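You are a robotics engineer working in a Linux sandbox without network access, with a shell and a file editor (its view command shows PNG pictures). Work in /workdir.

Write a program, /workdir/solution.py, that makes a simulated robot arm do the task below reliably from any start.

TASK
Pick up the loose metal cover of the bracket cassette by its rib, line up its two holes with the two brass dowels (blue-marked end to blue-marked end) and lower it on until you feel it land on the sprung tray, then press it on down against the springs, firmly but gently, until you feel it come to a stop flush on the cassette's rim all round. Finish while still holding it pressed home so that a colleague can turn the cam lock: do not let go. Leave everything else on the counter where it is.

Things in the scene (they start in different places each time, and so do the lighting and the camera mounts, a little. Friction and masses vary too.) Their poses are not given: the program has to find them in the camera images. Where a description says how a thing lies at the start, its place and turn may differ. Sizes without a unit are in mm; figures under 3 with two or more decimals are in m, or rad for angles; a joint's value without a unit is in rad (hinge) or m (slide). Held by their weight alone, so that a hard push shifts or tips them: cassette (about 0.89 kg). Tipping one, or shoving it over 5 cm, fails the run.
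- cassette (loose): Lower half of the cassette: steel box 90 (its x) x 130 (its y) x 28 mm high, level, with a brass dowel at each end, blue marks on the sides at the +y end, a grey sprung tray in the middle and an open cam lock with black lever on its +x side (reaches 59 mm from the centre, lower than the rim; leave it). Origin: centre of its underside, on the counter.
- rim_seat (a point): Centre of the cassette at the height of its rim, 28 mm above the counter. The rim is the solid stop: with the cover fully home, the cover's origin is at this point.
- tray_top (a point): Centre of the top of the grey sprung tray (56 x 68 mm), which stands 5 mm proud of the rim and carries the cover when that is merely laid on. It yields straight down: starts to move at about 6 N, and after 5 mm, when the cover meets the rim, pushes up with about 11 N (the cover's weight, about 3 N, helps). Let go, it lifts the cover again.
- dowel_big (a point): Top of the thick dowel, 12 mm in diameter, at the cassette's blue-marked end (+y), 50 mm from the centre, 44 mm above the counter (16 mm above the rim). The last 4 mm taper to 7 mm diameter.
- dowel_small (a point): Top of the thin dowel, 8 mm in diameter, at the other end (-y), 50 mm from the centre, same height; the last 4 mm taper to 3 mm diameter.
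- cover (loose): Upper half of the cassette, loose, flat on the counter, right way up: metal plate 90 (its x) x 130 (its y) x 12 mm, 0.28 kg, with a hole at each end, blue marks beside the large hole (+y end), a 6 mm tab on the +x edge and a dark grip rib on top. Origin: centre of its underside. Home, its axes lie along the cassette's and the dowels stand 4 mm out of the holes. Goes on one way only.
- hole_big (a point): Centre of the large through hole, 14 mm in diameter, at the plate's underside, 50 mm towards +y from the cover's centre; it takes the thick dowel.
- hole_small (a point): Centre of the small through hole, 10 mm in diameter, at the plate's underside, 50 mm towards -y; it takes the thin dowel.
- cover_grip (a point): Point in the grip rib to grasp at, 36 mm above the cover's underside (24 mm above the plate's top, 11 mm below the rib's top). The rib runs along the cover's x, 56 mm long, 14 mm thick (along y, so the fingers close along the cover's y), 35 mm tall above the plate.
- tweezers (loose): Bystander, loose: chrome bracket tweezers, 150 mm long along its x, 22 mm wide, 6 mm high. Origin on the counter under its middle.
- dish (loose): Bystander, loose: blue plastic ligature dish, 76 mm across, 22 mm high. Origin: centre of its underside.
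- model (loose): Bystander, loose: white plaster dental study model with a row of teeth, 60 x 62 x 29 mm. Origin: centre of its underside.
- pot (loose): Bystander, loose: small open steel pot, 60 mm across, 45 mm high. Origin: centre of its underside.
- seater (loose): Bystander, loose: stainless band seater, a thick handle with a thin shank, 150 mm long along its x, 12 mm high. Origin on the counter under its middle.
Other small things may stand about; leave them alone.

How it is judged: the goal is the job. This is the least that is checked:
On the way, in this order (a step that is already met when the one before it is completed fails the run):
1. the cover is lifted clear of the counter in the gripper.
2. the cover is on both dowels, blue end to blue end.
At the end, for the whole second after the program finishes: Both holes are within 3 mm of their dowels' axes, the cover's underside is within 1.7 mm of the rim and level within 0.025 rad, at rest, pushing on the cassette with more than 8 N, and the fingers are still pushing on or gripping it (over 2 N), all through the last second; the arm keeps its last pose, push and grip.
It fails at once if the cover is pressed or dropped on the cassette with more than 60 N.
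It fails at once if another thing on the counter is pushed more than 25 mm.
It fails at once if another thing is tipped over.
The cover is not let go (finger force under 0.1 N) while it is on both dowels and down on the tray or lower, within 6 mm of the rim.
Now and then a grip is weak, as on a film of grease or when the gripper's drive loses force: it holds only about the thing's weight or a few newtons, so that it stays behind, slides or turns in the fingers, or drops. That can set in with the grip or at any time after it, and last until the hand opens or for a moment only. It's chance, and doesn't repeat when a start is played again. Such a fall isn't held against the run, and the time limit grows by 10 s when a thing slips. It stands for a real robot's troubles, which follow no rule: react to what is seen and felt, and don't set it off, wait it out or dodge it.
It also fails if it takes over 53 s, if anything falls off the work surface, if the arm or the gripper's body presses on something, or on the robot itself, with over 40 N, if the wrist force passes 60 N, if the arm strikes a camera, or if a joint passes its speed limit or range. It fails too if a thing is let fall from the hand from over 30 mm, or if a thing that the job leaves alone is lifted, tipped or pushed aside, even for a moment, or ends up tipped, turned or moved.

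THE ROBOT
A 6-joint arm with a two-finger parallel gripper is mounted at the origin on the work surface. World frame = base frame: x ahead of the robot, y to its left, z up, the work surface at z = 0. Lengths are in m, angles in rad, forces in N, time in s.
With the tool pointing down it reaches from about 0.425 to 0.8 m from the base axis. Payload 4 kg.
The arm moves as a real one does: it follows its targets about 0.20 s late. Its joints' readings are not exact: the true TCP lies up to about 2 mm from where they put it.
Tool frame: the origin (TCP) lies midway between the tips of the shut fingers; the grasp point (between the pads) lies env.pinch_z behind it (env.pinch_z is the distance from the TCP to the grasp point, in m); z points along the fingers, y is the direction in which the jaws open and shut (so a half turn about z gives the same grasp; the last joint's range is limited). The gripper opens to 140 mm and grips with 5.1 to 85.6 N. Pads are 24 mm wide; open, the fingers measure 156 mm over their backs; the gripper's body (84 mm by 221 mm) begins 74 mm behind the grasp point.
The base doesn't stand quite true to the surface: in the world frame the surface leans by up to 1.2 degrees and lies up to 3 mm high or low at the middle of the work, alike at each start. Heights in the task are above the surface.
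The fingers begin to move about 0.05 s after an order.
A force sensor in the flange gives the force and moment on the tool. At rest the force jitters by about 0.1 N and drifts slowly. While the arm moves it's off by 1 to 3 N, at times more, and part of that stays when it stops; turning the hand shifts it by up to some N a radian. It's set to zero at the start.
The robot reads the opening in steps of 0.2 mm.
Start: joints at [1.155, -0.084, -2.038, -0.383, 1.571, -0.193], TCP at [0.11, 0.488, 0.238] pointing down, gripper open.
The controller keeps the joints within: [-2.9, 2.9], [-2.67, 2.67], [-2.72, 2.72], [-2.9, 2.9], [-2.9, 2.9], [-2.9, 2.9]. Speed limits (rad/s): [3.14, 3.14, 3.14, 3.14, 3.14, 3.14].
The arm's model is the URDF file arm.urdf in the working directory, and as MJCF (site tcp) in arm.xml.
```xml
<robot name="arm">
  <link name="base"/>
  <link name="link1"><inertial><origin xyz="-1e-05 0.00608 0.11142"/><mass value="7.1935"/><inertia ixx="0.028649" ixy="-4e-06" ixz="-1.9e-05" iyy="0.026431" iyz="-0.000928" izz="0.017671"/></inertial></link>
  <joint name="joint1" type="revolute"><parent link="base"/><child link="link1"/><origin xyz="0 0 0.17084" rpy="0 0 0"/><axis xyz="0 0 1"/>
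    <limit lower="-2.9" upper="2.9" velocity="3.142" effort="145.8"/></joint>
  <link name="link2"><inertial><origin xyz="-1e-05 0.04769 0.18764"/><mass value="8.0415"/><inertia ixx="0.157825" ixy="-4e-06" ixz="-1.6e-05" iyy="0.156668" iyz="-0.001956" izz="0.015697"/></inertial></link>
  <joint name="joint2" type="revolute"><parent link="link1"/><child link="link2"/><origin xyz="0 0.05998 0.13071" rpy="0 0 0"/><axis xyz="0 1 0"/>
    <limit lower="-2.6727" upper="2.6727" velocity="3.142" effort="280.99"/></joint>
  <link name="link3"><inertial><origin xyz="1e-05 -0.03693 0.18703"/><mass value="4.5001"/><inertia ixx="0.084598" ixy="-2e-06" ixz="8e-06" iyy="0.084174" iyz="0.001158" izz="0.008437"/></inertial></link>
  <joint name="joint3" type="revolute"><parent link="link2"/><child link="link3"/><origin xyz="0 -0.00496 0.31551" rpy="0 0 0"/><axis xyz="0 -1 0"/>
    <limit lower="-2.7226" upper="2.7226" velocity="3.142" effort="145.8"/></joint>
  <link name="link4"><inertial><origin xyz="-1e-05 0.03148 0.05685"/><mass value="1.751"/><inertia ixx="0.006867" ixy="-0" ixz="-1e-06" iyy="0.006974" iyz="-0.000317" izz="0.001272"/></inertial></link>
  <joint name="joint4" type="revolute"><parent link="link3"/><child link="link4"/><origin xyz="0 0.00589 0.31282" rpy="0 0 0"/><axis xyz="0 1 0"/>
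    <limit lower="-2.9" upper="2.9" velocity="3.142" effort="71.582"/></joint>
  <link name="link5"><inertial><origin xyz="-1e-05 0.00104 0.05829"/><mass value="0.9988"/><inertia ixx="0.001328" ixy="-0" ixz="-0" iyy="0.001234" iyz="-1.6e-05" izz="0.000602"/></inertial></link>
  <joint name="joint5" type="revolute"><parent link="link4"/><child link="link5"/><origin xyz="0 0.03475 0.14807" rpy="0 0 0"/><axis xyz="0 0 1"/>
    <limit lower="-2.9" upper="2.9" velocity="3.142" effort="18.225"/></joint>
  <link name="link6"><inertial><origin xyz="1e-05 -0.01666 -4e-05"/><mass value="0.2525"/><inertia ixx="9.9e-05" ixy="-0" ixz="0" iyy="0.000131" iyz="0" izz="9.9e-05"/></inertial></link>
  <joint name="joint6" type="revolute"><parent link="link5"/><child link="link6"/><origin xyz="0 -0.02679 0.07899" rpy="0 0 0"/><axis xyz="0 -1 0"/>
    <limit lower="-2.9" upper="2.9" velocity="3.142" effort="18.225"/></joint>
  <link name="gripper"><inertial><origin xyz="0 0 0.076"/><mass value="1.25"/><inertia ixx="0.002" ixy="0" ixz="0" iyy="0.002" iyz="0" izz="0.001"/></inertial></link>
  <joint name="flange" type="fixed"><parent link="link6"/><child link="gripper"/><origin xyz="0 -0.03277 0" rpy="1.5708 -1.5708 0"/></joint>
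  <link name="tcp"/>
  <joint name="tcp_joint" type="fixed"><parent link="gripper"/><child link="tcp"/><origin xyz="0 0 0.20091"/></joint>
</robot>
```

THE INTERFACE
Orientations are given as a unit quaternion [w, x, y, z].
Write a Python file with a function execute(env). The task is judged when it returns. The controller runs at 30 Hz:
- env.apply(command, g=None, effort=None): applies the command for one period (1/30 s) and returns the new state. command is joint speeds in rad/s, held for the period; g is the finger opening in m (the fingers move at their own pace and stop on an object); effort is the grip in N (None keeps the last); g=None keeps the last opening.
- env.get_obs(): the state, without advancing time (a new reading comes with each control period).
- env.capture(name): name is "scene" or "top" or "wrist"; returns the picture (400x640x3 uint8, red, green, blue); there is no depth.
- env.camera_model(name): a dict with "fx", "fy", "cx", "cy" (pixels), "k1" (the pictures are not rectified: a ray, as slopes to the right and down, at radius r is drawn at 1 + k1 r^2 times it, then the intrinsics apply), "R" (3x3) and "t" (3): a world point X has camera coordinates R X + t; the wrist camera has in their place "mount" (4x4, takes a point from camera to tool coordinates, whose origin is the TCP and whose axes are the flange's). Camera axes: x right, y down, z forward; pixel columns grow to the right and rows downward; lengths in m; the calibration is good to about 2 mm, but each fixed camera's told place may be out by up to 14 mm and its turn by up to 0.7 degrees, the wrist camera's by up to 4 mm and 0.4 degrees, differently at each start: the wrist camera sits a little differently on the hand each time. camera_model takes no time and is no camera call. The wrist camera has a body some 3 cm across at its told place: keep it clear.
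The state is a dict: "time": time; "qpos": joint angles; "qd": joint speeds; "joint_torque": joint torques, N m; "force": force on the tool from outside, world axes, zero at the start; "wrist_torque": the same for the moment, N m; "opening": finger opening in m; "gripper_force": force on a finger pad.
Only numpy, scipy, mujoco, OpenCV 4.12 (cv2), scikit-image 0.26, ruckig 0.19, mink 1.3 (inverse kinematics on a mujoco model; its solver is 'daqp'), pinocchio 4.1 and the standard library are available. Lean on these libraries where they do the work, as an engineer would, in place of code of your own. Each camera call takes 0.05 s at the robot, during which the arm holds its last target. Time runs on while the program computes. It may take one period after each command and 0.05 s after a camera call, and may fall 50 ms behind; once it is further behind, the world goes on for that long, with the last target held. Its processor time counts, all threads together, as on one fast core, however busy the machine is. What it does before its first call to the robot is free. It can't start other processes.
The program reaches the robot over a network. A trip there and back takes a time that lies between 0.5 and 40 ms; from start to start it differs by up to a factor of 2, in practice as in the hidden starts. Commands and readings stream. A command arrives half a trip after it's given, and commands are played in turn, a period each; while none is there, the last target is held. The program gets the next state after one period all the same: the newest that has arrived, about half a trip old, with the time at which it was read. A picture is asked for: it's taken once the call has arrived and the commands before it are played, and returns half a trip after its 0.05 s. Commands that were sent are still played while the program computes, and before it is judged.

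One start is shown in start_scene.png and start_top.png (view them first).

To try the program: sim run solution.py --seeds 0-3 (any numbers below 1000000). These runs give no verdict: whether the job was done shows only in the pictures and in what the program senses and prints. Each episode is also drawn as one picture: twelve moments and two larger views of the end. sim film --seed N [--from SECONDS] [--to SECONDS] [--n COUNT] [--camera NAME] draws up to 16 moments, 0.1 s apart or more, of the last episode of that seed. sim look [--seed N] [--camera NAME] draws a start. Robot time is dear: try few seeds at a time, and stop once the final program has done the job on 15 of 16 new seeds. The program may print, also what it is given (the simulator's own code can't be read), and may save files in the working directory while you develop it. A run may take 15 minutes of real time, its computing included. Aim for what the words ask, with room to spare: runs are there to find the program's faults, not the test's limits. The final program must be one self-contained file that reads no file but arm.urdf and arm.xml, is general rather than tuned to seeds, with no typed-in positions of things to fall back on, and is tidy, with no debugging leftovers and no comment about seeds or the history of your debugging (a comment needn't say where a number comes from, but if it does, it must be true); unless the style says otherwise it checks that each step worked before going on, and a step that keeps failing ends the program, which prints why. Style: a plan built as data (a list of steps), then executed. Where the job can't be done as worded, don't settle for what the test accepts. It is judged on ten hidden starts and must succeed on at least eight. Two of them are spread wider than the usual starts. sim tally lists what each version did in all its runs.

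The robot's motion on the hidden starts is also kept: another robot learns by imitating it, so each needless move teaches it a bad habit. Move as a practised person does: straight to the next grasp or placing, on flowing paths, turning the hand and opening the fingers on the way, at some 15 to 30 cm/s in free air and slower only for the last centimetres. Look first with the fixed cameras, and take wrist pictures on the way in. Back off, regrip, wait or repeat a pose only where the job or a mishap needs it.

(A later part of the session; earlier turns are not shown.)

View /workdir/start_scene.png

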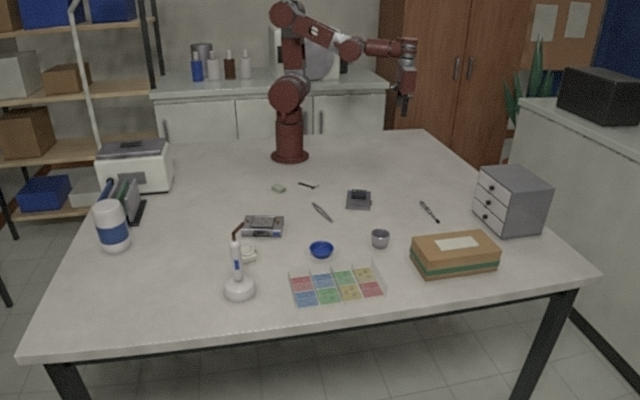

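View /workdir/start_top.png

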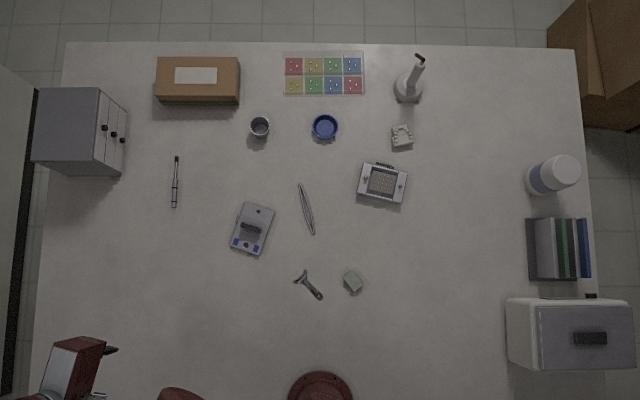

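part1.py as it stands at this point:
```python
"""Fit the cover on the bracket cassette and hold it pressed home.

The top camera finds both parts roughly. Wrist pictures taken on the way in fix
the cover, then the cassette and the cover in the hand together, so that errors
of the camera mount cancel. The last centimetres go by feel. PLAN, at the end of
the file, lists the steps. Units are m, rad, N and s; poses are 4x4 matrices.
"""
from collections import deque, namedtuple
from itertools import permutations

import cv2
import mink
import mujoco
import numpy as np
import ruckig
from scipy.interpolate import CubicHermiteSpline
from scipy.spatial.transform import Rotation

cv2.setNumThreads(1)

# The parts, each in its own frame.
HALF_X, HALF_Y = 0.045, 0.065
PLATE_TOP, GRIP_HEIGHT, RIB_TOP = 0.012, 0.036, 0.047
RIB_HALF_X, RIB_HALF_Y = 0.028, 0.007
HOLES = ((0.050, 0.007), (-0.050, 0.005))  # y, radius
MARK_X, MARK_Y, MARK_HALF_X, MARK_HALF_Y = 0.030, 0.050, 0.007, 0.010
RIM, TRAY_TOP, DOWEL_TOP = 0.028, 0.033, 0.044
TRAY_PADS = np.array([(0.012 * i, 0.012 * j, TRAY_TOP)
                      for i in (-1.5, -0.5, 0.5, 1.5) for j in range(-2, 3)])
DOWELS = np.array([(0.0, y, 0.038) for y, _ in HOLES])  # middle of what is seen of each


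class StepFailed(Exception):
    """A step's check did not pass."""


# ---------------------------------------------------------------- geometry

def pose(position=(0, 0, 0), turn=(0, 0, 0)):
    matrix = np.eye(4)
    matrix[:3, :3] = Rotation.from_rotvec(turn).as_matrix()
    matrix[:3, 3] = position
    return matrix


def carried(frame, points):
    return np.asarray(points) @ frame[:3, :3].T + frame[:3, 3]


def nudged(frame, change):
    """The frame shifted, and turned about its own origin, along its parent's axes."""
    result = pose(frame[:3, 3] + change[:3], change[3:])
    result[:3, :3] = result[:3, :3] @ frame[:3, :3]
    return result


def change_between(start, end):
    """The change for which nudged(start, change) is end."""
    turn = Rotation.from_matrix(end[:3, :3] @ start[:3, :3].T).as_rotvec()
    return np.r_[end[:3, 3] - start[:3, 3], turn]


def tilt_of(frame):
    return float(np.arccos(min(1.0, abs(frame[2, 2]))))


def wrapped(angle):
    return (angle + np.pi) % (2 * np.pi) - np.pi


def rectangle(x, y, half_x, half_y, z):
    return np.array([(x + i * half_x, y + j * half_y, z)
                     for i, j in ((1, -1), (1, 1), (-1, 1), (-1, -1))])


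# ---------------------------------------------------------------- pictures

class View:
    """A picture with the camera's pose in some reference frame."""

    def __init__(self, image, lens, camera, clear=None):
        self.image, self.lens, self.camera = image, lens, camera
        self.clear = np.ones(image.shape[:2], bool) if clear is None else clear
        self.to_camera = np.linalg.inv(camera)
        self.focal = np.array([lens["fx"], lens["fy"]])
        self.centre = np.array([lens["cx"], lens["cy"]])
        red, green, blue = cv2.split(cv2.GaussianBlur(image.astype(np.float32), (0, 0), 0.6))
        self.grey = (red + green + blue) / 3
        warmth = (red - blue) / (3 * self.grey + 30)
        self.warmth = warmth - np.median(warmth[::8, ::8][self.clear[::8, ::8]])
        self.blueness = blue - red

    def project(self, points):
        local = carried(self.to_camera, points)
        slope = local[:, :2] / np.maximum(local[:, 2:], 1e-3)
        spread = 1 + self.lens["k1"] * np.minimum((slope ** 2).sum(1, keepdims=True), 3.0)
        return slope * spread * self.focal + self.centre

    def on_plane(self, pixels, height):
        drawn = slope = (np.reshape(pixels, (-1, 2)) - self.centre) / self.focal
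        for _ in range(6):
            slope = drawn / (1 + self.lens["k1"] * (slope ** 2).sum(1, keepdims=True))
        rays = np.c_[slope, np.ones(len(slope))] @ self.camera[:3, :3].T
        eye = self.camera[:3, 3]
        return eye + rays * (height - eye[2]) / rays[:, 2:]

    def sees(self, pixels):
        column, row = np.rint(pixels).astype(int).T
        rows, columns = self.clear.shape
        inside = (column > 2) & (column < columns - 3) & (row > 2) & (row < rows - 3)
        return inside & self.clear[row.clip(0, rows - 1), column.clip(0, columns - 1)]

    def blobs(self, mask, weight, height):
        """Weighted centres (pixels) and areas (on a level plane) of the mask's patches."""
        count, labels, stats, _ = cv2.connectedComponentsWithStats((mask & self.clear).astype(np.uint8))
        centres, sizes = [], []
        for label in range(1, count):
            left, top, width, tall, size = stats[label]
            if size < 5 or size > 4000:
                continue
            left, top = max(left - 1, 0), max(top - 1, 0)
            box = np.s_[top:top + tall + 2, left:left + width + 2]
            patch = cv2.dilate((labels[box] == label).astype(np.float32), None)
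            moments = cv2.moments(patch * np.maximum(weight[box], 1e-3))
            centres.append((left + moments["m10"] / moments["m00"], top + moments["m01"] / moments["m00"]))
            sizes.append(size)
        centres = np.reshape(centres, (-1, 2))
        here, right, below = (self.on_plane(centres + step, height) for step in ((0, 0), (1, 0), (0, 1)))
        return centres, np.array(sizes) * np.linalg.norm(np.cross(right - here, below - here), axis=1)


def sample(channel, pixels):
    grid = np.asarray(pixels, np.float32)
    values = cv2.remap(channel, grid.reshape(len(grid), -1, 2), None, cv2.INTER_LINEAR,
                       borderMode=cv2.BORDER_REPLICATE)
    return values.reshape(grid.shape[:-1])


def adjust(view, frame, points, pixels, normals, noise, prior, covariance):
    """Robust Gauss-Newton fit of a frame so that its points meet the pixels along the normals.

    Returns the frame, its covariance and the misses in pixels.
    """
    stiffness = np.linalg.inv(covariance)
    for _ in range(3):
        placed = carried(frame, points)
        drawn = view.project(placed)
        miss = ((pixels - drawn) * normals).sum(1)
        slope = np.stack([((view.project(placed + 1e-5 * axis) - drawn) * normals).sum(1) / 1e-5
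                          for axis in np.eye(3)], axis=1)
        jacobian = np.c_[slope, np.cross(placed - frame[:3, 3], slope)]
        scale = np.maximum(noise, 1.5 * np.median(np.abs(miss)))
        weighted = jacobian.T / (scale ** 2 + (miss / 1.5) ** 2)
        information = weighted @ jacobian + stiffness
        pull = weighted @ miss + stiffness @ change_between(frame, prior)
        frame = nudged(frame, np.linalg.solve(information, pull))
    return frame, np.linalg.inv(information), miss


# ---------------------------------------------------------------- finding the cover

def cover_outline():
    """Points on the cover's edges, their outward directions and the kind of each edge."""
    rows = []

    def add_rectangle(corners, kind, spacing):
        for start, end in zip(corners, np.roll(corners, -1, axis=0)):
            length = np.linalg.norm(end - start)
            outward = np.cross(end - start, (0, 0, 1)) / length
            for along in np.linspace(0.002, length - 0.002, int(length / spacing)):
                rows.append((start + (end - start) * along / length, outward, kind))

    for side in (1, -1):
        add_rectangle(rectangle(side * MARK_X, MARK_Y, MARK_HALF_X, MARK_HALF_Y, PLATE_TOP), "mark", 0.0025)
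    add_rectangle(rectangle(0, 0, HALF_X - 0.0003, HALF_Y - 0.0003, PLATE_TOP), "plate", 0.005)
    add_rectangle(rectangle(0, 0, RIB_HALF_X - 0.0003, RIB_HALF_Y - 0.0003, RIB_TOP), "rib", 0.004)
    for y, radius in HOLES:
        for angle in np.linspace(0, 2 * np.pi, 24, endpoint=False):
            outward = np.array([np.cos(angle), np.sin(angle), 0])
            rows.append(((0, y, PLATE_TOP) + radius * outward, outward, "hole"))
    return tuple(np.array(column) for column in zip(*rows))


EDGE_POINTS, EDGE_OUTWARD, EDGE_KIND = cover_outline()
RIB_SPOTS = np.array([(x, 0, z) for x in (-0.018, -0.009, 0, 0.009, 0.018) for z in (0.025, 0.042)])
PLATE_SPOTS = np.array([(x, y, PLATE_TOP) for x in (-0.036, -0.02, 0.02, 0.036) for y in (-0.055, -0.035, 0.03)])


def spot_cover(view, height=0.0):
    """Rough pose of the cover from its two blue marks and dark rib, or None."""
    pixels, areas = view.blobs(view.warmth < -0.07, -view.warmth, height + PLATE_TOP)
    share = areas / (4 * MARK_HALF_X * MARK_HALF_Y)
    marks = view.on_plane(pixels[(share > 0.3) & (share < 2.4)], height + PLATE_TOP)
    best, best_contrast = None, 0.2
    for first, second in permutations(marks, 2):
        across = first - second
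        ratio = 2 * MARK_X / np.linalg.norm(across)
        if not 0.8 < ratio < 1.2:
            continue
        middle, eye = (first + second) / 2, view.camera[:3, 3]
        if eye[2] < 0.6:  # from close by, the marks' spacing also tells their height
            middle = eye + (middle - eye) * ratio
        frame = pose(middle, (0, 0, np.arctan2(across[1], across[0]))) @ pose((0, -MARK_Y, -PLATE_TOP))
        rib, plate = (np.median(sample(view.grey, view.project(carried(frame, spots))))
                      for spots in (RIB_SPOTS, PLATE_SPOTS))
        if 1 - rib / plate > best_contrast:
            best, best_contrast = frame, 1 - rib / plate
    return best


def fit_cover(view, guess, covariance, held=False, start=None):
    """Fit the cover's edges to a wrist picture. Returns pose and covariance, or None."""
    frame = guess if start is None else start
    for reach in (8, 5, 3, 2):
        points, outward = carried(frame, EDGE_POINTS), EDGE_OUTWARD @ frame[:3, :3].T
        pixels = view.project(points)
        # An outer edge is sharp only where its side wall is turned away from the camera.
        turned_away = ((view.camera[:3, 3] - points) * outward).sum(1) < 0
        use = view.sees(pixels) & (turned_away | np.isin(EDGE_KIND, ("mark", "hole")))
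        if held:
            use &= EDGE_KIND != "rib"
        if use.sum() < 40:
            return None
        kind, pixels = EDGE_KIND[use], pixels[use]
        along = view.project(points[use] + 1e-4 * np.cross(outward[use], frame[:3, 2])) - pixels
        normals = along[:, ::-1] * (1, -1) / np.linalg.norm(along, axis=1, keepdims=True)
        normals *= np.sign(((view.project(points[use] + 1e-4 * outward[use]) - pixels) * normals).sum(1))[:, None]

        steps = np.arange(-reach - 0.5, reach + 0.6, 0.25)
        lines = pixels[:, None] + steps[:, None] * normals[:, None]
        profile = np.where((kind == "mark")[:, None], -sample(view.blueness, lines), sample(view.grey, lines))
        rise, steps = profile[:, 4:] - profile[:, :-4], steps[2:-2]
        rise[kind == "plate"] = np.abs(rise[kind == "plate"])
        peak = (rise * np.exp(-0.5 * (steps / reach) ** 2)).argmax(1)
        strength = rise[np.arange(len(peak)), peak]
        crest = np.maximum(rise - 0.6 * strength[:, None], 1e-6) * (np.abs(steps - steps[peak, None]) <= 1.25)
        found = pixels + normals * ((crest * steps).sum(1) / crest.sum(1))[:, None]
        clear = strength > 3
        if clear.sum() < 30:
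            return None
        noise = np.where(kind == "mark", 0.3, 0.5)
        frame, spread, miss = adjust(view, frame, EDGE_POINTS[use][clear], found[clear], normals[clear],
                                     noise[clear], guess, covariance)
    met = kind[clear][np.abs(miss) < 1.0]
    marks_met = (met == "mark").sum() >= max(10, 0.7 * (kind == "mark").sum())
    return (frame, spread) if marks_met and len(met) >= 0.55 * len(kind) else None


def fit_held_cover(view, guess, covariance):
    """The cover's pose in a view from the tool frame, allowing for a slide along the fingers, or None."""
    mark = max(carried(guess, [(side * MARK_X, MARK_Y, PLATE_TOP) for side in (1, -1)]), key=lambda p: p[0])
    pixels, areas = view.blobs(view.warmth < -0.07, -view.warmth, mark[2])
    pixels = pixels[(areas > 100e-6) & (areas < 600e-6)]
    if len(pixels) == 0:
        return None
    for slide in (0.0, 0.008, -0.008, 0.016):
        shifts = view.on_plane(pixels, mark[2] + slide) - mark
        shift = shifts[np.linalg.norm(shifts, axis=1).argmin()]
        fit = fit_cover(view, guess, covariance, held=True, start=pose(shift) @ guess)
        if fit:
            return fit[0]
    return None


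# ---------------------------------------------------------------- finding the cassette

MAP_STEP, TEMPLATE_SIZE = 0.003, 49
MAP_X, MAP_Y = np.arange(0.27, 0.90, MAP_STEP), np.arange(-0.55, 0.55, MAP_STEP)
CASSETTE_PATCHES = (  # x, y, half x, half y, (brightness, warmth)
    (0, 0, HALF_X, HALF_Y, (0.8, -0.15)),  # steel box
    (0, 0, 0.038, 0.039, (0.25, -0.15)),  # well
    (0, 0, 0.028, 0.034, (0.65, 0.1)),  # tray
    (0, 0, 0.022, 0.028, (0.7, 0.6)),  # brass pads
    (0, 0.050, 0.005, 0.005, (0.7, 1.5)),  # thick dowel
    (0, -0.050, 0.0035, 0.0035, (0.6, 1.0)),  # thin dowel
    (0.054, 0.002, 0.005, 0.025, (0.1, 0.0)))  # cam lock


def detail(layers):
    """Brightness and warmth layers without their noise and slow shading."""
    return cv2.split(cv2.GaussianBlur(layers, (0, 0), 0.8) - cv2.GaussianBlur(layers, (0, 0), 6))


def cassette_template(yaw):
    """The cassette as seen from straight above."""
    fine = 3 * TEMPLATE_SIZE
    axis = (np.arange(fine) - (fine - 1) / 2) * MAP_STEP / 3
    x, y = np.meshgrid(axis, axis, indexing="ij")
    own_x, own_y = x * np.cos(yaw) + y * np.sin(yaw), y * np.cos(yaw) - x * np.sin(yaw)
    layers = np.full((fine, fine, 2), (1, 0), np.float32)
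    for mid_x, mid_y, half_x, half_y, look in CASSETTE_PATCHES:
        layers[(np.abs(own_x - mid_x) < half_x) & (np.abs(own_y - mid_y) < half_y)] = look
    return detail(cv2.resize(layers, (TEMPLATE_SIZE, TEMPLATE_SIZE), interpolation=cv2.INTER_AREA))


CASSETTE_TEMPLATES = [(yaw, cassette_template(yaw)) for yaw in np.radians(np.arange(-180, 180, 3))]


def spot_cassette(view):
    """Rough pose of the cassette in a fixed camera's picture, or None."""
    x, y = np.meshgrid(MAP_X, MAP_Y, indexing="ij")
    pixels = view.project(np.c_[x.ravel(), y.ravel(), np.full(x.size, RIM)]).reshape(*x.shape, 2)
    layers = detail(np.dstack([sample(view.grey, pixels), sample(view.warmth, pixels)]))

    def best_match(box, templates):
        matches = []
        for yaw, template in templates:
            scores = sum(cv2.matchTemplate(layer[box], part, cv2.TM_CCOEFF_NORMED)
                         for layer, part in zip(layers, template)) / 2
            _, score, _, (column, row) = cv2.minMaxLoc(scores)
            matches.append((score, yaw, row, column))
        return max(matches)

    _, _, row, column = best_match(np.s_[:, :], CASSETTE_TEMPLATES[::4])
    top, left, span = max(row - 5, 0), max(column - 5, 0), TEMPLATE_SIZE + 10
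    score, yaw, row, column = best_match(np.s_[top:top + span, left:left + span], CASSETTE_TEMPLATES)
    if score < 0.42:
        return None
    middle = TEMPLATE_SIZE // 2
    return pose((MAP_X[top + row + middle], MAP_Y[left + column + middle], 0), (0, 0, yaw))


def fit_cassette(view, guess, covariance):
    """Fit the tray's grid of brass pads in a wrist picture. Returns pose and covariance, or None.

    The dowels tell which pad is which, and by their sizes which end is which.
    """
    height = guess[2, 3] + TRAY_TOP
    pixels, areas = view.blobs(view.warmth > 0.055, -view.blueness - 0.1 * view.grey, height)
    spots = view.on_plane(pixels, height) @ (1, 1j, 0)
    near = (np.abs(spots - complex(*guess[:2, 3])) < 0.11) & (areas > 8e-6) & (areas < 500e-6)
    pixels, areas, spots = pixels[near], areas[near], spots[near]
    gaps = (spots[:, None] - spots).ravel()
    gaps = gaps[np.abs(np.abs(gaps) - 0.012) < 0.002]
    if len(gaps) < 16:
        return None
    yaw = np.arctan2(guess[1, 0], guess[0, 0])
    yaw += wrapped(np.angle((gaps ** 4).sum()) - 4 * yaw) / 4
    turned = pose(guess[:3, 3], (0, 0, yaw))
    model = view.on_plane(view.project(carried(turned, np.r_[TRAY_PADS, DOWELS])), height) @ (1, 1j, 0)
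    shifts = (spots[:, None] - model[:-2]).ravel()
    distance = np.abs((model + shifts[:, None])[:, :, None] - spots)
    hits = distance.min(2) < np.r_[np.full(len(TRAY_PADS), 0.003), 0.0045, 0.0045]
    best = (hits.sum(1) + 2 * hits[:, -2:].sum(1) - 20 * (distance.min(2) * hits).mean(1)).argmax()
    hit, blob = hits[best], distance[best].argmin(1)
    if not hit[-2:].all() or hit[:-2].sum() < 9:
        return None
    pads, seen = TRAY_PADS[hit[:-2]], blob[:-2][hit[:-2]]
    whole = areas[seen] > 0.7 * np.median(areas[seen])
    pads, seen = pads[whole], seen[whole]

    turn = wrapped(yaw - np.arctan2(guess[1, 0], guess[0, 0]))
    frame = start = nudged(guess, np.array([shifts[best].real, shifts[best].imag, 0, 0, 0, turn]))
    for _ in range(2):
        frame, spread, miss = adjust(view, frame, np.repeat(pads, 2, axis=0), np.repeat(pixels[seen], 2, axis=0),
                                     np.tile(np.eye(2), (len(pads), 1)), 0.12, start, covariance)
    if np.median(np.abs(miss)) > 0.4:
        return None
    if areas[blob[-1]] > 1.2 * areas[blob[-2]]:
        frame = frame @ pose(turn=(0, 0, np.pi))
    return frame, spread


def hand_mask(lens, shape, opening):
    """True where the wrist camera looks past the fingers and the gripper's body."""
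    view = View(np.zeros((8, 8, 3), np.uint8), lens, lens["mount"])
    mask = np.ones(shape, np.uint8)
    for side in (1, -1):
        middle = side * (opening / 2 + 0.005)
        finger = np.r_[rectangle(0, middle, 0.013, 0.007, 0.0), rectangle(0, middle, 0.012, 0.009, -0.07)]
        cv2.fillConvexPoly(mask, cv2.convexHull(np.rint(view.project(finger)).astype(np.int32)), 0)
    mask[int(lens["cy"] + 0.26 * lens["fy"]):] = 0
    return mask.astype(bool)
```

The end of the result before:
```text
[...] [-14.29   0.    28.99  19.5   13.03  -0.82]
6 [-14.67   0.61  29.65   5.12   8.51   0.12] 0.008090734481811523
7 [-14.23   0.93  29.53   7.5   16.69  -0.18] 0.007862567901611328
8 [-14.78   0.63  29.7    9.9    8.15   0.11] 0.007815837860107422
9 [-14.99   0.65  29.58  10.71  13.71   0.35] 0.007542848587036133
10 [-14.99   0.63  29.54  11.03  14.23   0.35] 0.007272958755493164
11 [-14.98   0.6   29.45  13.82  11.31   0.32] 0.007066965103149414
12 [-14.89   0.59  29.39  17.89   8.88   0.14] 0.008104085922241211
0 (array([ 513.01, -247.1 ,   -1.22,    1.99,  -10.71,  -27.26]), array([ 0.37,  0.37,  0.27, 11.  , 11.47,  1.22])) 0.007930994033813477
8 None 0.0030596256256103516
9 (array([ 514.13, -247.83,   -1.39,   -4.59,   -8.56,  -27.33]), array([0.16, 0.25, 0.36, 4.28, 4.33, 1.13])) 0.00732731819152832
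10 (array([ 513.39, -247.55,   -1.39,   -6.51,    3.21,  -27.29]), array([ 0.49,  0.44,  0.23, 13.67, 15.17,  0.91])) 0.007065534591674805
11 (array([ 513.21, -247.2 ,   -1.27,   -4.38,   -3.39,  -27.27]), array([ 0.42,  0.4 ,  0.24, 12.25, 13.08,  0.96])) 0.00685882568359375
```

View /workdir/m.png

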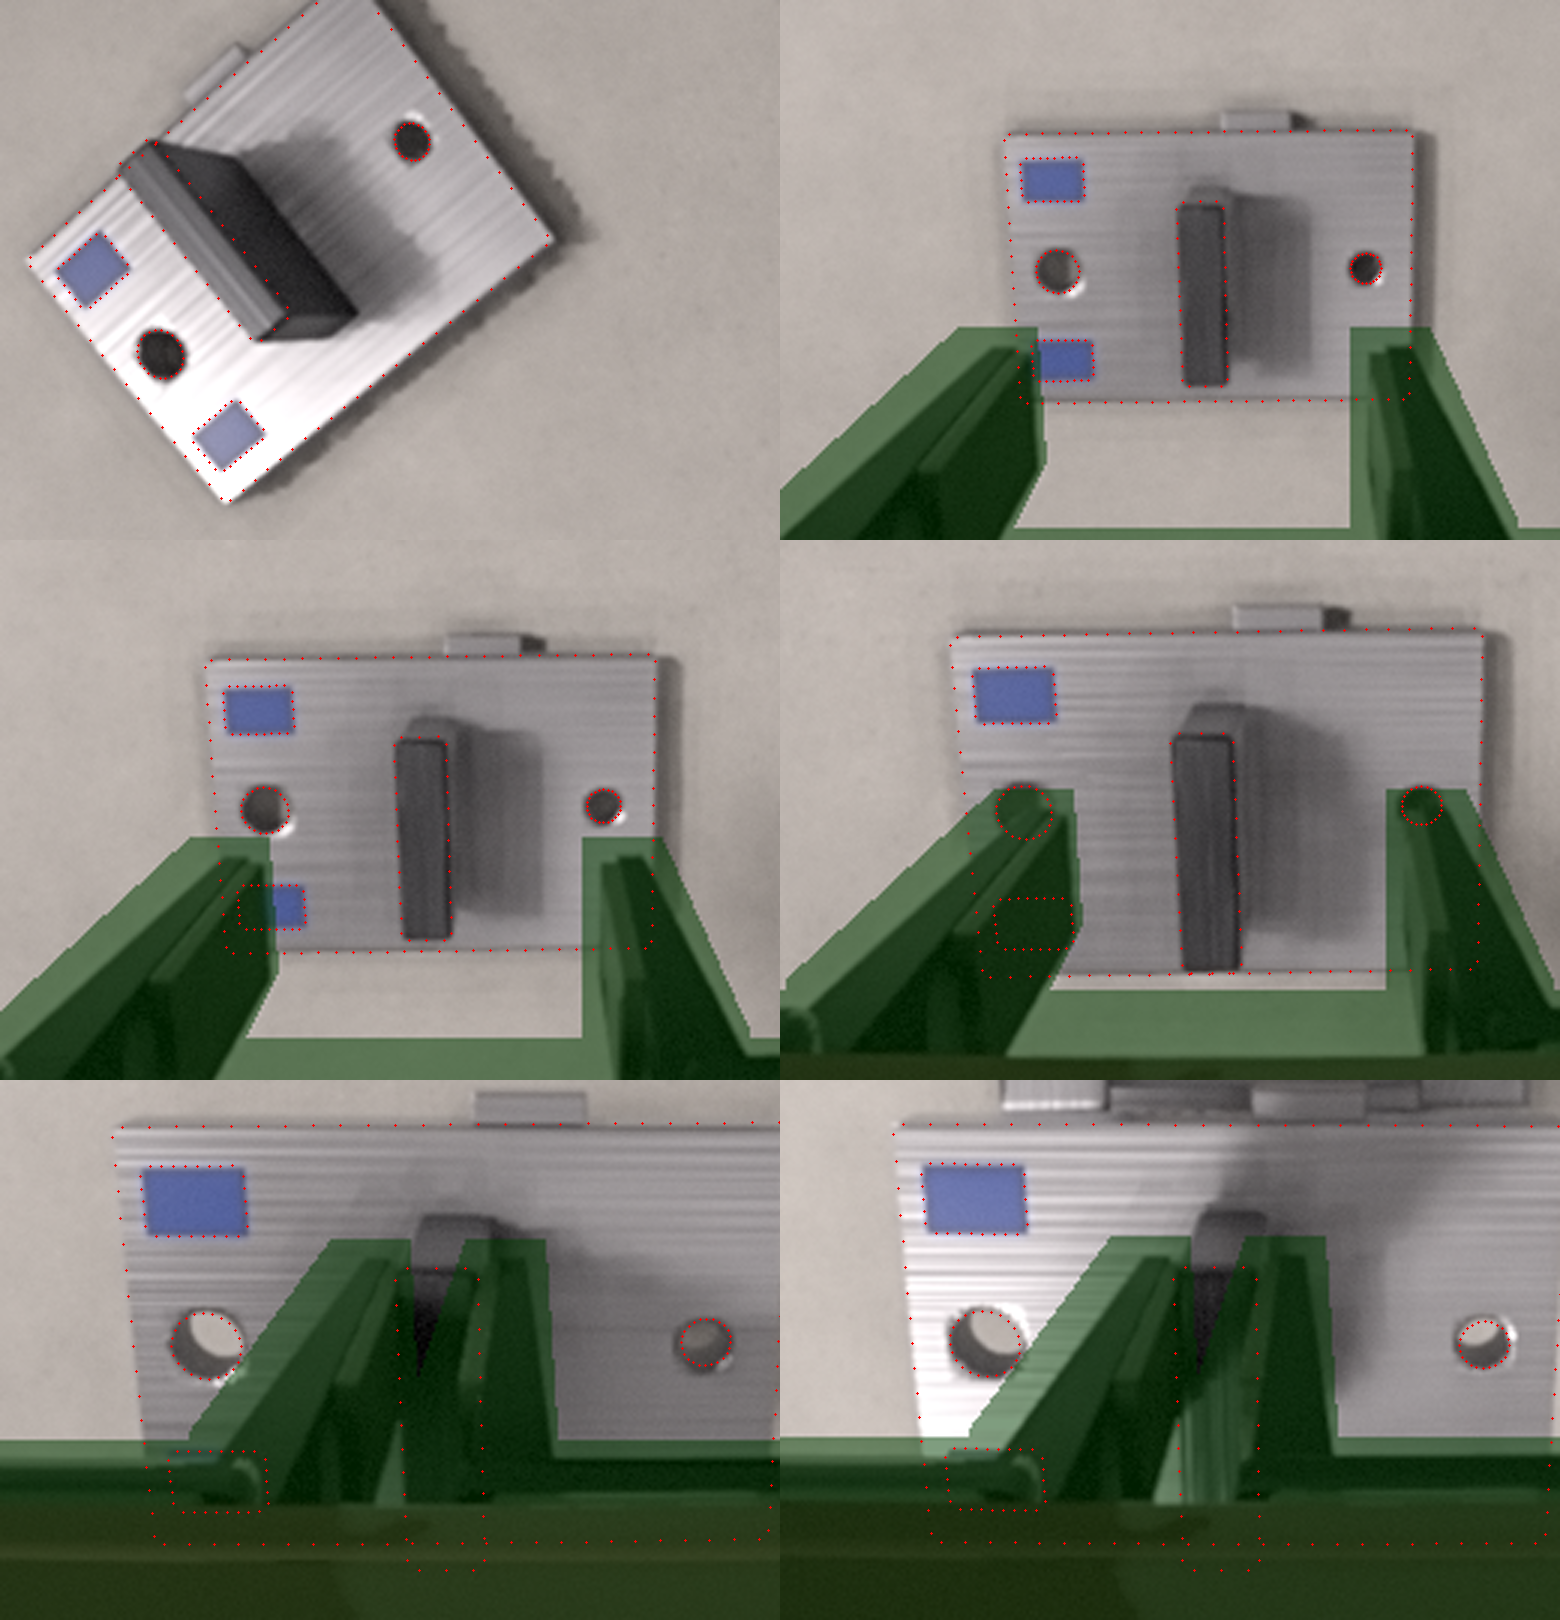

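```bash
cd /workdir; cat > part2.py <<'E'


# ---------------------------------------------------------------- the arm

PERIOD = 1 / 30
FAST, GENTLE = 0.28, 0.12  # free air; near things
TURN_SPEED, LEAN_SPEED, ACCELERATION, JERK = 1.7, 0.5, 0.7, 4.0
SERVO_LAGS = np.array([0.11, 0.16, 0.23, 0.36])  # the joints follow the mean of targets this old
PICTURE_AGE = 0.056  # by the time of the reading that comes with it
WRIST_RANGE = 2.86
ARM_OFFSET = 0.0957  # from the base axis to the upright plane that holds the TCP
FLANGE_TO_TCP = 0.20091
DOWNWARD = pose(turn=(np.pi, 0, 0))


def base_angle(position):
    return np.arctan2(position[1], position[0]) - np.arcsin(ARM_OFFSET / np.hypot(*position[:2]))


def wrist_angle(tool):
    """The last joint's angle for a tool pose that points about downward."""
    return wrapped(base_angle(tool[:3, 3]) - np.arctan2(tool[1, 0], tool[0, 0]))


def to_vector(tool):
    """Position, lean about x and y, and yaw, with the yaw on the turn that the wrist can take."""
    lean = np.cross((0, 0, 1), -tool[:3, 2])
    lean /= np.sinc(tilt_of(tool) / np.pi)
    wrist = wrist_angle(nudged(tool, np.r_[0, 0, 0, -lean]))
    return np.r_[tool[:3, 3], lean[:2], base_angle(tool[:3, 3]) - np.clip(wrist, -WRIST_RANGE, WRIST_RANGE)]


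def to_pose(vector):
    return pose(vector[:3], (*vector[3:5], 0)) @ pose(turn=(0, 0, vector[5])) @ DOWNWARD


class Stroke:
    """One smooth move. Strokes that overlap in time add up, which rounds the corners between them."""

    def __init__(self, change, speed, bow):
        self.change, self.bow, self.time = change, bow, 0.0
        self.length = max(np.hypot(np.linalg.norm(change[:3]), 3 * np.linalg.norm(bow)), 1e-4,
                          abs(change[5]) * speed / TURN_SPEED, np.hypot(*change[3:5]) * speed / LEAN_SPEED)
        request = ruckig.InputParameter(1)
        request.target_position = [self.length]
        request.max_velocity, request.max_acceleration, request.max_jerk = [speed], [ACCELERATION], [JERK]
        self.profile = ruckig.Trajectory(1)
        ruckig.Ruckig(1).calculate(request, self.profile)

    @property
    def time_left(self):
        return self.profile.duration - self.time

    def still_to_go(self):
        done = self.profile.at_time(self.time)[0][0] / self.length
        return (1 - done) * self.change - 4 * done * (1 - done) * np.r_[self.bow, 0, 0, 0]


class Arm:
    """Streams Cartesian strokes to the joints and keeps the newest readings."""

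    def __init__(self, env):
        model = mujoco.MjModel.from_xml_path("arm.xml")
        self.solver, self.reader = mink.Configuration(model), mink.Configuration(model)
        self.task = mink.FrameTask("tcp", "site", position_cost=1.0, orientation_cost=0.3)
        self.limits = [mink.ConfigurationLimit(model, min_distance_from_limits=0.02)]
        self.env, self.state = env, env.get_obs()
        self.lens = env.camera_model("wrist")
        self.solver.update(self.state["qpos"])
        self.goal, self.strokes = to_vector(self.tool()), []
        self.sent = deque([(self.state["time"], self.state["qpos"].copy())], maxlen=20)
        self.drift = np.zeros(6)  # where the joints settle, less what they were told
        self.wrenches = deque(maxlen=8)
        self.opening, self.effort = None, None
        self.holding = self.touching = False

    def tool(self, joints=None):
        self.reader.update(self.state["qpos"] if joints is None else joints)
        return self.reader.get_transform_frame_to_world("tcp", "site").as_matrix()

    def target(self):
        return self.goal - sum(stroke.still_to_go() for stroke in self.strokes)

    def tick(self, rate=1.0):
        """Run one control period."""
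        for stroke in self.strokes:
            stroke.time += rate * PERIOD
        self.strokes = [stroke for stroke in self.strokes if stroke.time_left > 0]
        target = self.target()
        base = base_angle(target)
        target[5] = np.clip(target[5], base - WRIST_RANGE, base + WRIST_RANGE)
        self.task.set_target(mink.SE3.from_matrix(to_pose(target)))
        for _ in range(2):
            speeds = mink.solve_ik(self.solver, [self.task], PERIOD, "daqp", damping=1e-6, limits=self.limits)
            self.solver.integrate_inplace(speeds, PERIOD)
        previous = self.sent[-1][1]
        command = np.clip((self.solver.q - self.drift - previous) / PERIOD, -2.6, 2.6)
        self.state = self.env.apply(command, self.opening, self.effort)
        self.sent.append((self.state["time"], previous + command * PERIOD))
        self.wrenches.append(np.r_[self.state["force"], self.state["wrist_torque"]])
        if not self.touching:
            self.track_drift()
        if self.holding and self.state["opening"] < RIB_HALF_Y:
            self.holding = False
            raise StepFailed("the cover slipped out of the fingers", "find it again")

    def track_drift(self):
        times, targets = map(np.array, zip(*self.sent))
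        expected = [np.interp(times[-1] - SERVO_LAGS, times, joint).mean() for joint in targets.T]
        gain = 0.07 / (1 + (self.state["qd"] / 0.06) ** 2)
        self.drift += gain * (self.state["qpos"] - expected - self.drift)

    def move(self, tool, speed, keep_out=0.0):
        """Begin a stroke to the pose, bowed if need be to stay keep_out from the base."""
        goal = to_vector(tool)
        middle = (self.goal[:3] + goal[:3]) / 2 * (1, 1, 0)
        bow = middle * max(0.0, keep_out / np.linalg.norm(middle) - 1)
        self.strokes.append(Stroke(goal - self.goal, speed, bow))
        self.goal = goal

    def run(self, lead=0.0):
        """Play the strokes until only lead seconds of them are left."""
        while any(stroke.time_left > lead for stroke in self.strokes):
            self.tick()

    def halt(self):
        for rate in np.linspace(0.9, 0, 7) if self.strokes else ():
            self.tick(rate)
        self.goal, self.strokes = self.target(), []

    def creep(self, velocity, spin=(0, 0, 0), pivot=(0, 0, 0)):
        """Run one period with the goal moving at the velocity and turning about the pivot."""
        velocity = velocity + np.cross(spin, self.goal[:3] - pivot)
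        self.goal = self.goal + PERIOD * np.r_[velocity, spin]
        self.tick()

    def wrench(self, periods):
        return np.mean(list(self.wrenches)[-periods:], axis=0)

    def look(self):
        """A wrist picture as a view from the tool frame, and the tool's pose when it was taken."""
        before = self.env.get_obs()
        image = self.env.capture("wrist")
        after = self.state = self.env.get_obs()
        self.sent.append((after["time"], self.sent[-1][1]))
        joints = CubicHermiteSpline(*([before[key], after[key]] for key in ("time", "qpos", "qd")))
        view = View(image, self.lens, self.lens["mount"], hand_mask(self.lens, image.shape[:2], after["opening"]))
        return view, self.tool(joints(max(before["time"], after["time"] - PICTURE_AGE)))


# ---------------------------------------------------------------- the job

OPEN = 0.052


def uncertainty(*deviations):
    return np.diag(np.square(deviations))


def raised(frame, height):
    return pose((0, 0, height)) @ frame


class Job:
    """What is known of the parts, and the actions that the plan's steps name."""

    def __init__(self, env):
        self.env, self.arm = env, Arm(env)
        self.cover = self.cassette = None  # in the world
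        self.cassette_tilt_spread = uncertainty(0.012, 0.012)
        self.grip = None  # the tool's intended pose on the cover
        self.in_hand = None  # the cover's pose in the tool frame
        self.unloaded = None  # the wrench with the cover hanging free

    def choose_grip(self):
        """Of the two ways round to take the rib, the one the wrist can follow with less turning."""
        now = wrist_angle(self.arm.tool())

        def cost(grip):
            pick, place = wrist_angle(self.cover @ grip), wrist_angle(self.cassette @ grip)
            askew = max(0.0, abs(pick) - WRIST_RANGE)  # the closing jaws square up this much
            out_of_range = abs(place) > WRIST_RANGE - 0.1
            return abs(pick - now) + abs(place - pick) + 100 * askew + 1000 * out_of_range

        height = GRIP_HEIGHT - self.env.pinch_z
        self.grip = min((pose((0, 0, height), (0, 0, turn)) @ DOWNWARD for turn in (0, np.pi)), key=cost)

    def tool_over_cassette(self, gap, behind=0.0):
        """The tool pose that holds the cover gap above the rim, drawn back from the camera's side."""
        return self.cassette @ pose((0, 0, RIM + gap)) @ np.linalg.inv(self.in_hand) @ pose((-behind, 0, 0))

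    def cover_on_rim(self):
        """The cover's pose relative to its home."""
        return np.linalg.inv(self.cassette @ pose((0, 0, RIM))) @ self.arm.tool() @ self.in_hand

    def see_held_cover(self, view):
        """Update the cover's pose in the hand. Returns how far it has slid."""
        before = self.in_hand
        seen = fit_held_cover(view, before, uncertainty(0.01, 0.005, 0.01, 0.005, 0.01, 0.02))
        if seen is None:
            raise StepFailed("the cover does not sit square in the fingers", "put it down")
        self.in_hand = seen
        return seen[2, 3] - before[2, 3]

    def see_cassette(self, view, tool):
        spread = uncertainty(0.03, 0.03, 0.01, 0, 0, 0.1)
        spread[3:5, 3:5] = self.cassette_tilt_spread
        fit = fit_cassette(view.placed(tool), self.cassette, spread)
        if fit:
            self.cassette, self.cassette_tilt_spread = fit[0], fit[1][3:5, 3:5]
        return bool(fit)

    def load(self):
        """Force on the cover and moment about the middle of its underside, in world axes."""
        force, moment = np.split(self.arm.wrench(2) - self.unloaded, 2)
        tool = self.arm.tool()
        centre, flange = carried(tool, [self.in_hand[:3, 3], (0, 0, -FLANGE_TO_TCP)])
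        return force, moment + np.cross(flange - centre, force), centre

    def give_way(self, force):
        """Sideways velocity that eases the load on the dowels."""
        size = np.hypot(*force[:2])
        return force * (1, 1, 0) * min(0.0007 * max(0.0, size - 1.5), 0.004) / max(size, 1e-6)

    def survey(self):
        lens = self.env.camera_model("top")
        to_camera = pose(lens["t"])
        to_camera[:3, :3] = lens["R"]
        view = View(self.env.capture("top"), lens, np.linalg.inv(to_camera))
        self.cover, self.cassette = spot_cover(view), spot_cassette(view)
        for name, found in (("cover", self.cover), ("cassette", self.cassette)):
            if found is None:
                raise StepFailed(f"the top camera does not show the {name}", "survey again")

    def reach(self, vantages):
        """Go towards the cover, opening the fingers, and fix its pose from the wrist camera."""
        self.choose_grip()
        self.arm.opening = OPEN
        for behind, height in vantages:
            self.arm.move(raised(self.cover @ self.grip @ pose((-behind, 0, 0)), height), FAST, keep_out=0.45)
            self.arm.run(lead=0.25)
            view, tool = self.arm.look()
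            seen = locate_cover(view.placed(tool))
            if seen is not None:
                self.cover = seen
                return
        raise StepFailed("the wrist camera does not show the cover", "reach again")

    def descend(self, clearance):
        """Bring the open fingers down over the rib."""
        self.choose_grip()
        grasp = self.cover @ self.grip
        self.arm.move(grasp @ pose((0, 0, -clearance)), FAST)
        self.arm.run(lead=0.3)
        self.arm.move(grasp, GENTLE)
        free = self.arm.wrench(8)[2]
        for _ in range(90):
            self.arm.tick()
            if self.arm.wrench(2)[2] - free > 10:
                raise StepFailed("the fingers met something above the rib", "find it again")
            if np.linalg.norm(self.arm.tool()[:3, 3] - grasp[:3, 3]) < 0.004:
                return
        raise StepFailed("the arm did not get to the rib", "find it again")

    def close(self, effort):
        arm = self.arm
        arm.opening, arm.effort = 0.0, effort
        firm = 0
        for _ in range(27):
            arm.tick()
            on_rib = abs(arm.state["opening"] - 2 * RIB_HALF_Y) < 0.002
            firm = firm + 1 if on_rib and arm.state["gripper_force"] > 0.6 * effort else 0
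            if firm == 3:
                along, _, depth = (np.linalg.inv(arm.tool()) @ self.cover)[:3, 3]
                self.in_hand = np.linalg.inv(self.grip)
                self.in_hand[:3, 3] = along, 0, depth
                arm.holding = True
                return
        if on_rib:
            raise StepFailed("the grip is weak", "grip again")
        raise StepFailed("the fingers did not close on the rib", "find it again")

    def lift(self, height):
        self.arm.move(raised(to_pose(self.arm.goal), height), FAST)
        self.arm.run(lead=0.2)
        if self.see_held_cover(self.arm.look()[0]) > 0.004:
            raise StepFailed("the cover slides in the fingers", "put it down")

    def carry(self, gap, behind):
        """Carry the cover to just short of the cassette, with a first, slanting look at it on the way."""
        arm = self.arm
        arm.move(self.tool_over_cassette(gap, behind), FAST)
        while arm.strokes and np.linalg.norm(arm.tool()[:2, 3] - arm.goal[:2]) > 0.11:
            arm.tick()
        if self.see_cassette(*arm.look()):
            arm.move(self.tool_over_cassette(gap, behind), GENTLE)
        arm.run(lead=0.05)

    def sight(self, vantages):
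        """Measure cassette and cover in one picture, from further back if the first shows too little."""
        for attempt, (gap, behind) in enumerate(vantages):
            if attempt:
                self.arm.move(self.tool_over_cassette(gap, behind), GENTLE)
                self.arm.run()
            view, tool = self.arm.look()
            self.see_held_cover(view)
            if self.see_cassette(view, tool):
                if abs(wrist_angle(self.tool_over_cassette(0))) > WRIST_RANGE:
                    raise StepFailed("the wrist cannot turn the cover that far in this grip", "put it down")
                return
        raise StepFailed("the wrist camera does not show the cassette", "back off")

    def line_up(self, gap):
        """Bring the holes over the dowels."""
        arm = self.arm
        arm.move(self.tool_over_cassette(gap), GENTLE)
        arm.run()
        for _ in range(45):
            if np.hypot(*self.cover_on_rim()[:2, 3]) < 0.0015:
                self.unloaded = arm.wrench(4)
                return
            arm.tick()
        raise StepFailed("the arm did not settle over the dowels", "back off")

    def lower(self, speed, landing_speed, touch):
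        """Lower the cover on to the dowels until it is felt to land on the tray."""
        arm, up, tray = self.arm, self.cassette[:3, 2], TRAY_TOP - RIM
        while True:
            force, _, _ = self.load()
            gap, push = self.cover_on_rim()[2, 3], force @ up
            arm.touching = gap < DOWEL_TOP - RIM
            if gap > DOWEL_TOP - RIM + 0.002 and push < 1.5:
                self.unloaded = arm.wrench(6)
            if push > touch and gap < tray + 0.003:
                return
            if push > 2.5 * touch:
                self.see_held_cover(arm.look()[0])
                if self.cover_on_rim()[2, 3] > tray + 0.003:
                    raise StepFailed("the cover caught on a dowel", "back off")
            if gap < -0.02:
                raise StepFailed("the tray was not felt", "back off")
            pace = np.interp(gap, (tray + 0.001, tray + 0.005), (landing_speed, speed))
            arm.creep(self.give_way(force) - up * pace * np.clip(1.2 - push / (3 * touch), 0.2, 1))

    def press(self, firm, speed):
        """Press against the springs until the cover stops on the rim, tilting it until it bears all round."""
        arm, up = self.arm, self.cassette[:3, 2]
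        recent = deque(maxlen=9)
        for _ in range(300):
            force, moment, centre = self.load()
            push, tipping = force @ up, moment * (1, 1, 0)
            off_centre = np.linalg.norm(tipping) / max(push, 5.0)
            recent.append((push, centre @ up, off_centre))
            pushes, heights, off_centres = np.array(recent).T
            stopped = len(recent) == recent.maxlen and np.ptp(heights) < 0.0003
            if stopped and np.abs(pushes - firm).max() < 3 and off_centres.max() < 0.022:
                return
            spin = tipping * 0.05 * np.clip(off_centre / 0.01 - 1, 0, 1)
            pace = np.clip(0.0004 * (firm - push), -speed, speed)
            arm.creep(self.give_way(force) - up * pace, spin, centre)
        raise StepFailed("the cover did not come to rest on the rim", "back off")

    def confirm(self):
        """Check by eye that the stop that was felt is the rim, and that the push holds."""
        self.see_held_cover(self.arm.look()[0])
        self.arm.tick()
        place, push = self.cover_on_rim(), self.load()[0] @ self.cassette[:3, 2]
        if place[2, 3] > 0.003 or tilt_of(place) > 0.05:
            raise StepFailed("the cover stopped short of the rim", "back off")
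        if push < 14:
            raise StepFailed("the push gave way", "press again")
        print(f"Cover home: held with {push:.1f} N, seen {1000 * place[2, 3]:.1f} mm from the rim, "
              f"tilted {tilt_of(place):.3f} rad.")

    def back_off(self, gap, behind):
        """Lift the cover clear of the dowels and draw back to where the cassette can be seen."""
        self.arm.move(raised(to_pose(self.arm.goal), max(0.0, gap - self.cover_on_rim()[2, 3])), GENTLE)
        self.arm.run(lead=0.1)
        self.arm.touching = False
        self.arm.move(self.tool_over_cassette(gap, behind), GENTLE)
        self.arm.run()

    def put_down(self, speed):
        """Set the cover back where it was picked up, by feel."""
        arm = self.arm
        rest = self.cover @ np.linalg.inv(self.in_hand)
        if np.linalg.norm(arm.goal[:2] - rest[:2, 3]) > 0.02:
            arm.move(raised(to_pose(arm.goal), max(0.0, 0.11 - arm.goal[2])), FAST)
            arm.run(lead=0.15)
            arm.move(raised(rest, arm.goal[2] - rest[2, 3]), FAST)
            arm.run(lead=0.15)
        arm.move(raised(rest, 0.02), GENTLE)
        arm.run()
        for _ in range(6):
            arm.tick()
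        free = arm.wrench(4)[2]
        while arm.wrench(2)[2] - free < 4 and arm.tool()[2, 3] > rest[2, 3] + 0.001:
            arm.creep(np.array([0, 0, -speed]))

    def let_go(self):
        arm = self.arm
        arm.holding, arm.touching, arm.opening = False, False, OPEN
        for _ in range(30):
            arm.tick()
            if arm.state["opening"] > 0.6 * OPEN:
                return
        raise StepFailed("the fingers do not open", "grip again")

    def rise(self, height):
        """Draw the open fingers up and expect the cover somewhere below them."""
        vector = self.arm.goal * (1, 1, 1, 0, 0, 1)
        self.cover = to_pose(vector) @ np.linalg.inv(self.grip)
        self.cover[2, 3] = 0
        self.arm.move(raised(to_pose(vector), max(0.0, height - vector[2])), FAST)
        self.arm.run(lead=0.25)


# ---------------------------------------------------------------- the plan

Step = namedtuple("Step", "name action settings")

PLAN = [
    Step("survey", Job.survey, {}),
    Step("reach", Job.reach, dict(vantages=((0.03, 0.13), (0.06, 0.24)))),
    Step("descend", Job.descend, dict(clearance=0.04)),
    Step("close", Job.close, dict(effort=50)),
    Step("lift", Job.lift, dict(height=0.07)),
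    Step("carry", Job.carry, dict(gap=0.04, behind=0.06)),
    Step("sight", Job.sight, dict(vantages=((0.04, 0.06), (0.06, 0.09)))),
    Step("line up", Job.line_up, dict(gap=0.023)),
    Step("lower", Job.lower, dict(speed=0.016, landing_speed=0.008, touch=3.5)),
    Step("press", Job.press, dict(firm=20, speed=0.005)),
    Step("confirm", Job.confirm, {}),
]

LET_GO = Step("let go", Job.let_go, {})
RISE = Step("rise", Job.rise, dict(height=0.10))

# What to do after a failed check: some extra steps, then the plan from the step named.
REMEDIES = {
    "survey again": ([], "survey"),
    "reach again": ([], "reach"),
    "grip again": ([LET_GO], "close"),
    "find it again": ([LET_GO, RISE], "reach"),
    "put it down": ([Step("put down", Job.put_down, dict(speed=0.02)), LET_GO, RISE], "reach"),
    "back off": ([Step("back off", Job.back_off, dict(gap=0.04, behind=0.06))], "sight"),
    "press again": ([], "press"),
}
TRIES = 4


def execute(env):
    job, steps, failures = Job(env), deque(PLAN), Counter()
    while steps:
        step = steps.popleft()
        try:
            step.action(job, **step.settings)
        except StepFailed as failure:
            job.arm.halt()
            failures[step.name] += 1
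            if failures[step.name] == TRIES:
                print(f"Giving up: step '{step.name}' failed {TRIES} times, last because {failure}.")
                return
            print(f"Step '{step.name}': {failure}; {failure.remedy}.")
            extra, resume = REMEDIES[failure.remedy]
            steps = deque(extra + PLAN[[planned.name for planned in PLAN].index(resume):])
E
python - <<'E'
s=open('part1.py').read()
s=s.replace("from collections import deque, namedtuple\n","from collections import Counter, deque, namedtuple\nfrom copy import copy\n")
s=s.replace('''    """A step's check did not pass."""
''','''    """A step's check did not pass; remedy names an entry of REMEDIES."""

    def __init__(self, reason, remedy):
        super().__init__(reason)
        self.remedy = remedy
''')
s=s.replace('''    def project(self, points):''','''    def placed(self, frame):
        """The same picture, referred to the parent of the frame it is referred to now."""
        view = copy(self)
        view.camera = frame @ self.camera
        view.to_camera = np.linalg.inv(view.camera)
        return view

    def project(self, points):''')
s=s.replace('''def fit_held_cover(''','''def locate_cover(view):
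    """The loose cover's pose from a wrist picture, or None. It may lie aslant on something."""
    rough = spot_cover(view)
    if rough is None:
        return None
    fit = fit_cover(view, rough, uncertainty(0.02, 0.02, 0.02, 0.002, 0.002, 0.1))
    if fit:
        return fit[0]
    marks = pose((0, MARK_Y, PLATE_TOP))
    for slant in ((0, 0), (0.15, 0), (-0.15, 0), (0, 0.2), (0, -0.2), (0.3, 0), (-0.3, 0)):
        guess = rough @ marks @ pose(turn=(*slant, 0)) @ np.linalg.inv(marks)
        fit = fit_cover(view, guess, uncertainty(0.02, 0.02, 0.02, 0.15, 0.15, 0.1))
        if fit:
            return fit[0]
    return None


def fit_held_cover(''')
s=s.replace('''def wrapped(angle):''','''def raised(frame, height):
    return pose((0, 0, height)) @ frame


def uncertainty(*deviations):
    return np.diag(np.square(deviations))


def wrapped(angle):''')
p=open('part2.py').read()
p=p[:p.index("def uncertainty")]+p[p.index("class Job"):]
open('solution.py','w').write(s+p)
E
cat > hooks.py <<'E'

# ---- development logging
import pickle, os, time as _t
_execute = execute
class _Env:
    def __init__(s, env): s.e=env; s.pinch_z=env.pinch_z; s.L=[]; s.P=[]; s.step=''; s.job=None; s.t0=0; s.once={}
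    def apply(s,c,g=None,effort=None):
        g,effort=FAULT(s,g,effort)
        o=s.e.apply(c,g,effort); j=s.job; x={}
        if j is not None:
            x=dict(target=j.arm.target(),tool=j.arm.tool(o['qpos']),drift=j.arm.drift.copy())
            if j.unloaded is not None and j.in_hand is not None: x.update(load=j.load(),rim=j.cover_on_rim())
        s.L.append((s.step,np.array(c),o,x)); return o
    def get_obs(s): return s.e.get_obs()
    def camera_model(s,n): return s.e.camera_model(n)
    def capture(s,n):
        a=s.e.get_obs(); im=s.e.capture(n); j=s.job
        s.P.append((s.step,n,a,s.e.get_obs(),im,s.e.camera_model(n),j.cover,j.cassette,j.in_hand)); return im
def FAULT(s,g,e): return g,e
def _d(T): return None if T is None else np.r_[T[:3,3]*1e3,T[0,2]*1e3,T[1,2]*1e3,np.degrees(np.arctan2(T[1,0],T[0,0]))].round(1).tolist()
def execute(env):
    E=_Env(env)
    def wrap(st):
        def act(job,**k):
            E.job=job;E.step=st.name;E.t0=job.arm.state['time']
            try: st.action(job,**k)
            finally:
                show={'survey':(job.cover,job.cassette),'reach':(job.cover,),'lift':(job.in_hand,),'carry':(job.cassette,),'sight':(job.cassette,job.in_hand),'confirm':(job.in_hand,job.cover_on_rim() if st.name=='confirm' else None)}.get(st.name)
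                if show: print(f"{job.arm.state['time']:.2f}",st.name,*[_d(T) for T in show])
        return Step(st.name,act,st.settings)
    PLAN[:]=[wrap(s) for s in PLAN]
    for k,(x,r) in REMEDIES.items(): x[:]=[wrap(s) for s in x]
    try:
        _execute(E); E.step='after'
        for i in range(32): E.apply(np.zeros(6)); E.job.arm.state=E.L[-1][2]; E.job.arm.wrenches.append(np.r_[E.L[-1][2]['force'],E.L[-1][2]['wrist_torque']])
        if E.job.unloaded is not None: print('after',[v.round(2).tolist() for v in E.job.load()[:2]],round(E.L[-1][2]['gripper_force'],1))
        E.capture('wrist')
    finally:
        n=f"d/run_{int(abs(env.camera_model('top')['t']).sum()*1e6)%100000}.pkl"; print(n); pickle.dump((E.L,E.P),open(n,'wb'))
E
cat solution.py hooks.py > dev.py; sim run dev.py --seeds 0
```

```text
seed 0: ran (17.67 s, 0.14 s of it while the program computed)
  peaks (forces smoothed over 0.04 s; joint_speed as a share of its limit): {'wrist_N': 15.74, 'joint_speed': 0.19}
  printed:
    0.00 survey [604.5, 199.0, 0.0, 0.0, 0.0, 50.2] [519.0, -247.0, 0.0, 0.0, -0.0, -30.0]
    2.69 reach [594.4, 195.6, 3.0, 1.6, -1.3, 51.4]
    5.09 lift [-0.9, 0.0, 26.0, 0.0, 0.0, -0.0]
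    Step 'lift': the cover slipped out of the fingers; find it again.
    6.34 reach [593.5, 194.6, 3.3, 1.2, 0.8, 51.7]
    8.82 lift [-0.3, 1.1, 26.6, -0.7, -1.2, -0.3]
    10.97 carry [513.8, -248.3, -1.4, -6.2, -7.9, -27.4]
    11.06 sight [513.2, -247.4, -1.4, -6.2, -8.0, -27.3] [-0.5, 1.0, 26.7, 1.6, -1.2, -0.2]
    Cover home: held with 17.9 N, seen 0.6 mm from the rim, tilted 0.013 rad.
    15.21 confirm [-0.6, 1.2, 26.4, 8.1, -1.9, -0.2] [1.5, -0.5, 0.6, 12.1, 3.0, 0.0]
    after [[-3.78, 1.74, 18.04], [0.07, 0.11, 0.01]] 50.0
    d/run_71337.pkl
seed 0 drawn, picture: /workdir/pics/film_17_0.png
1 run
```

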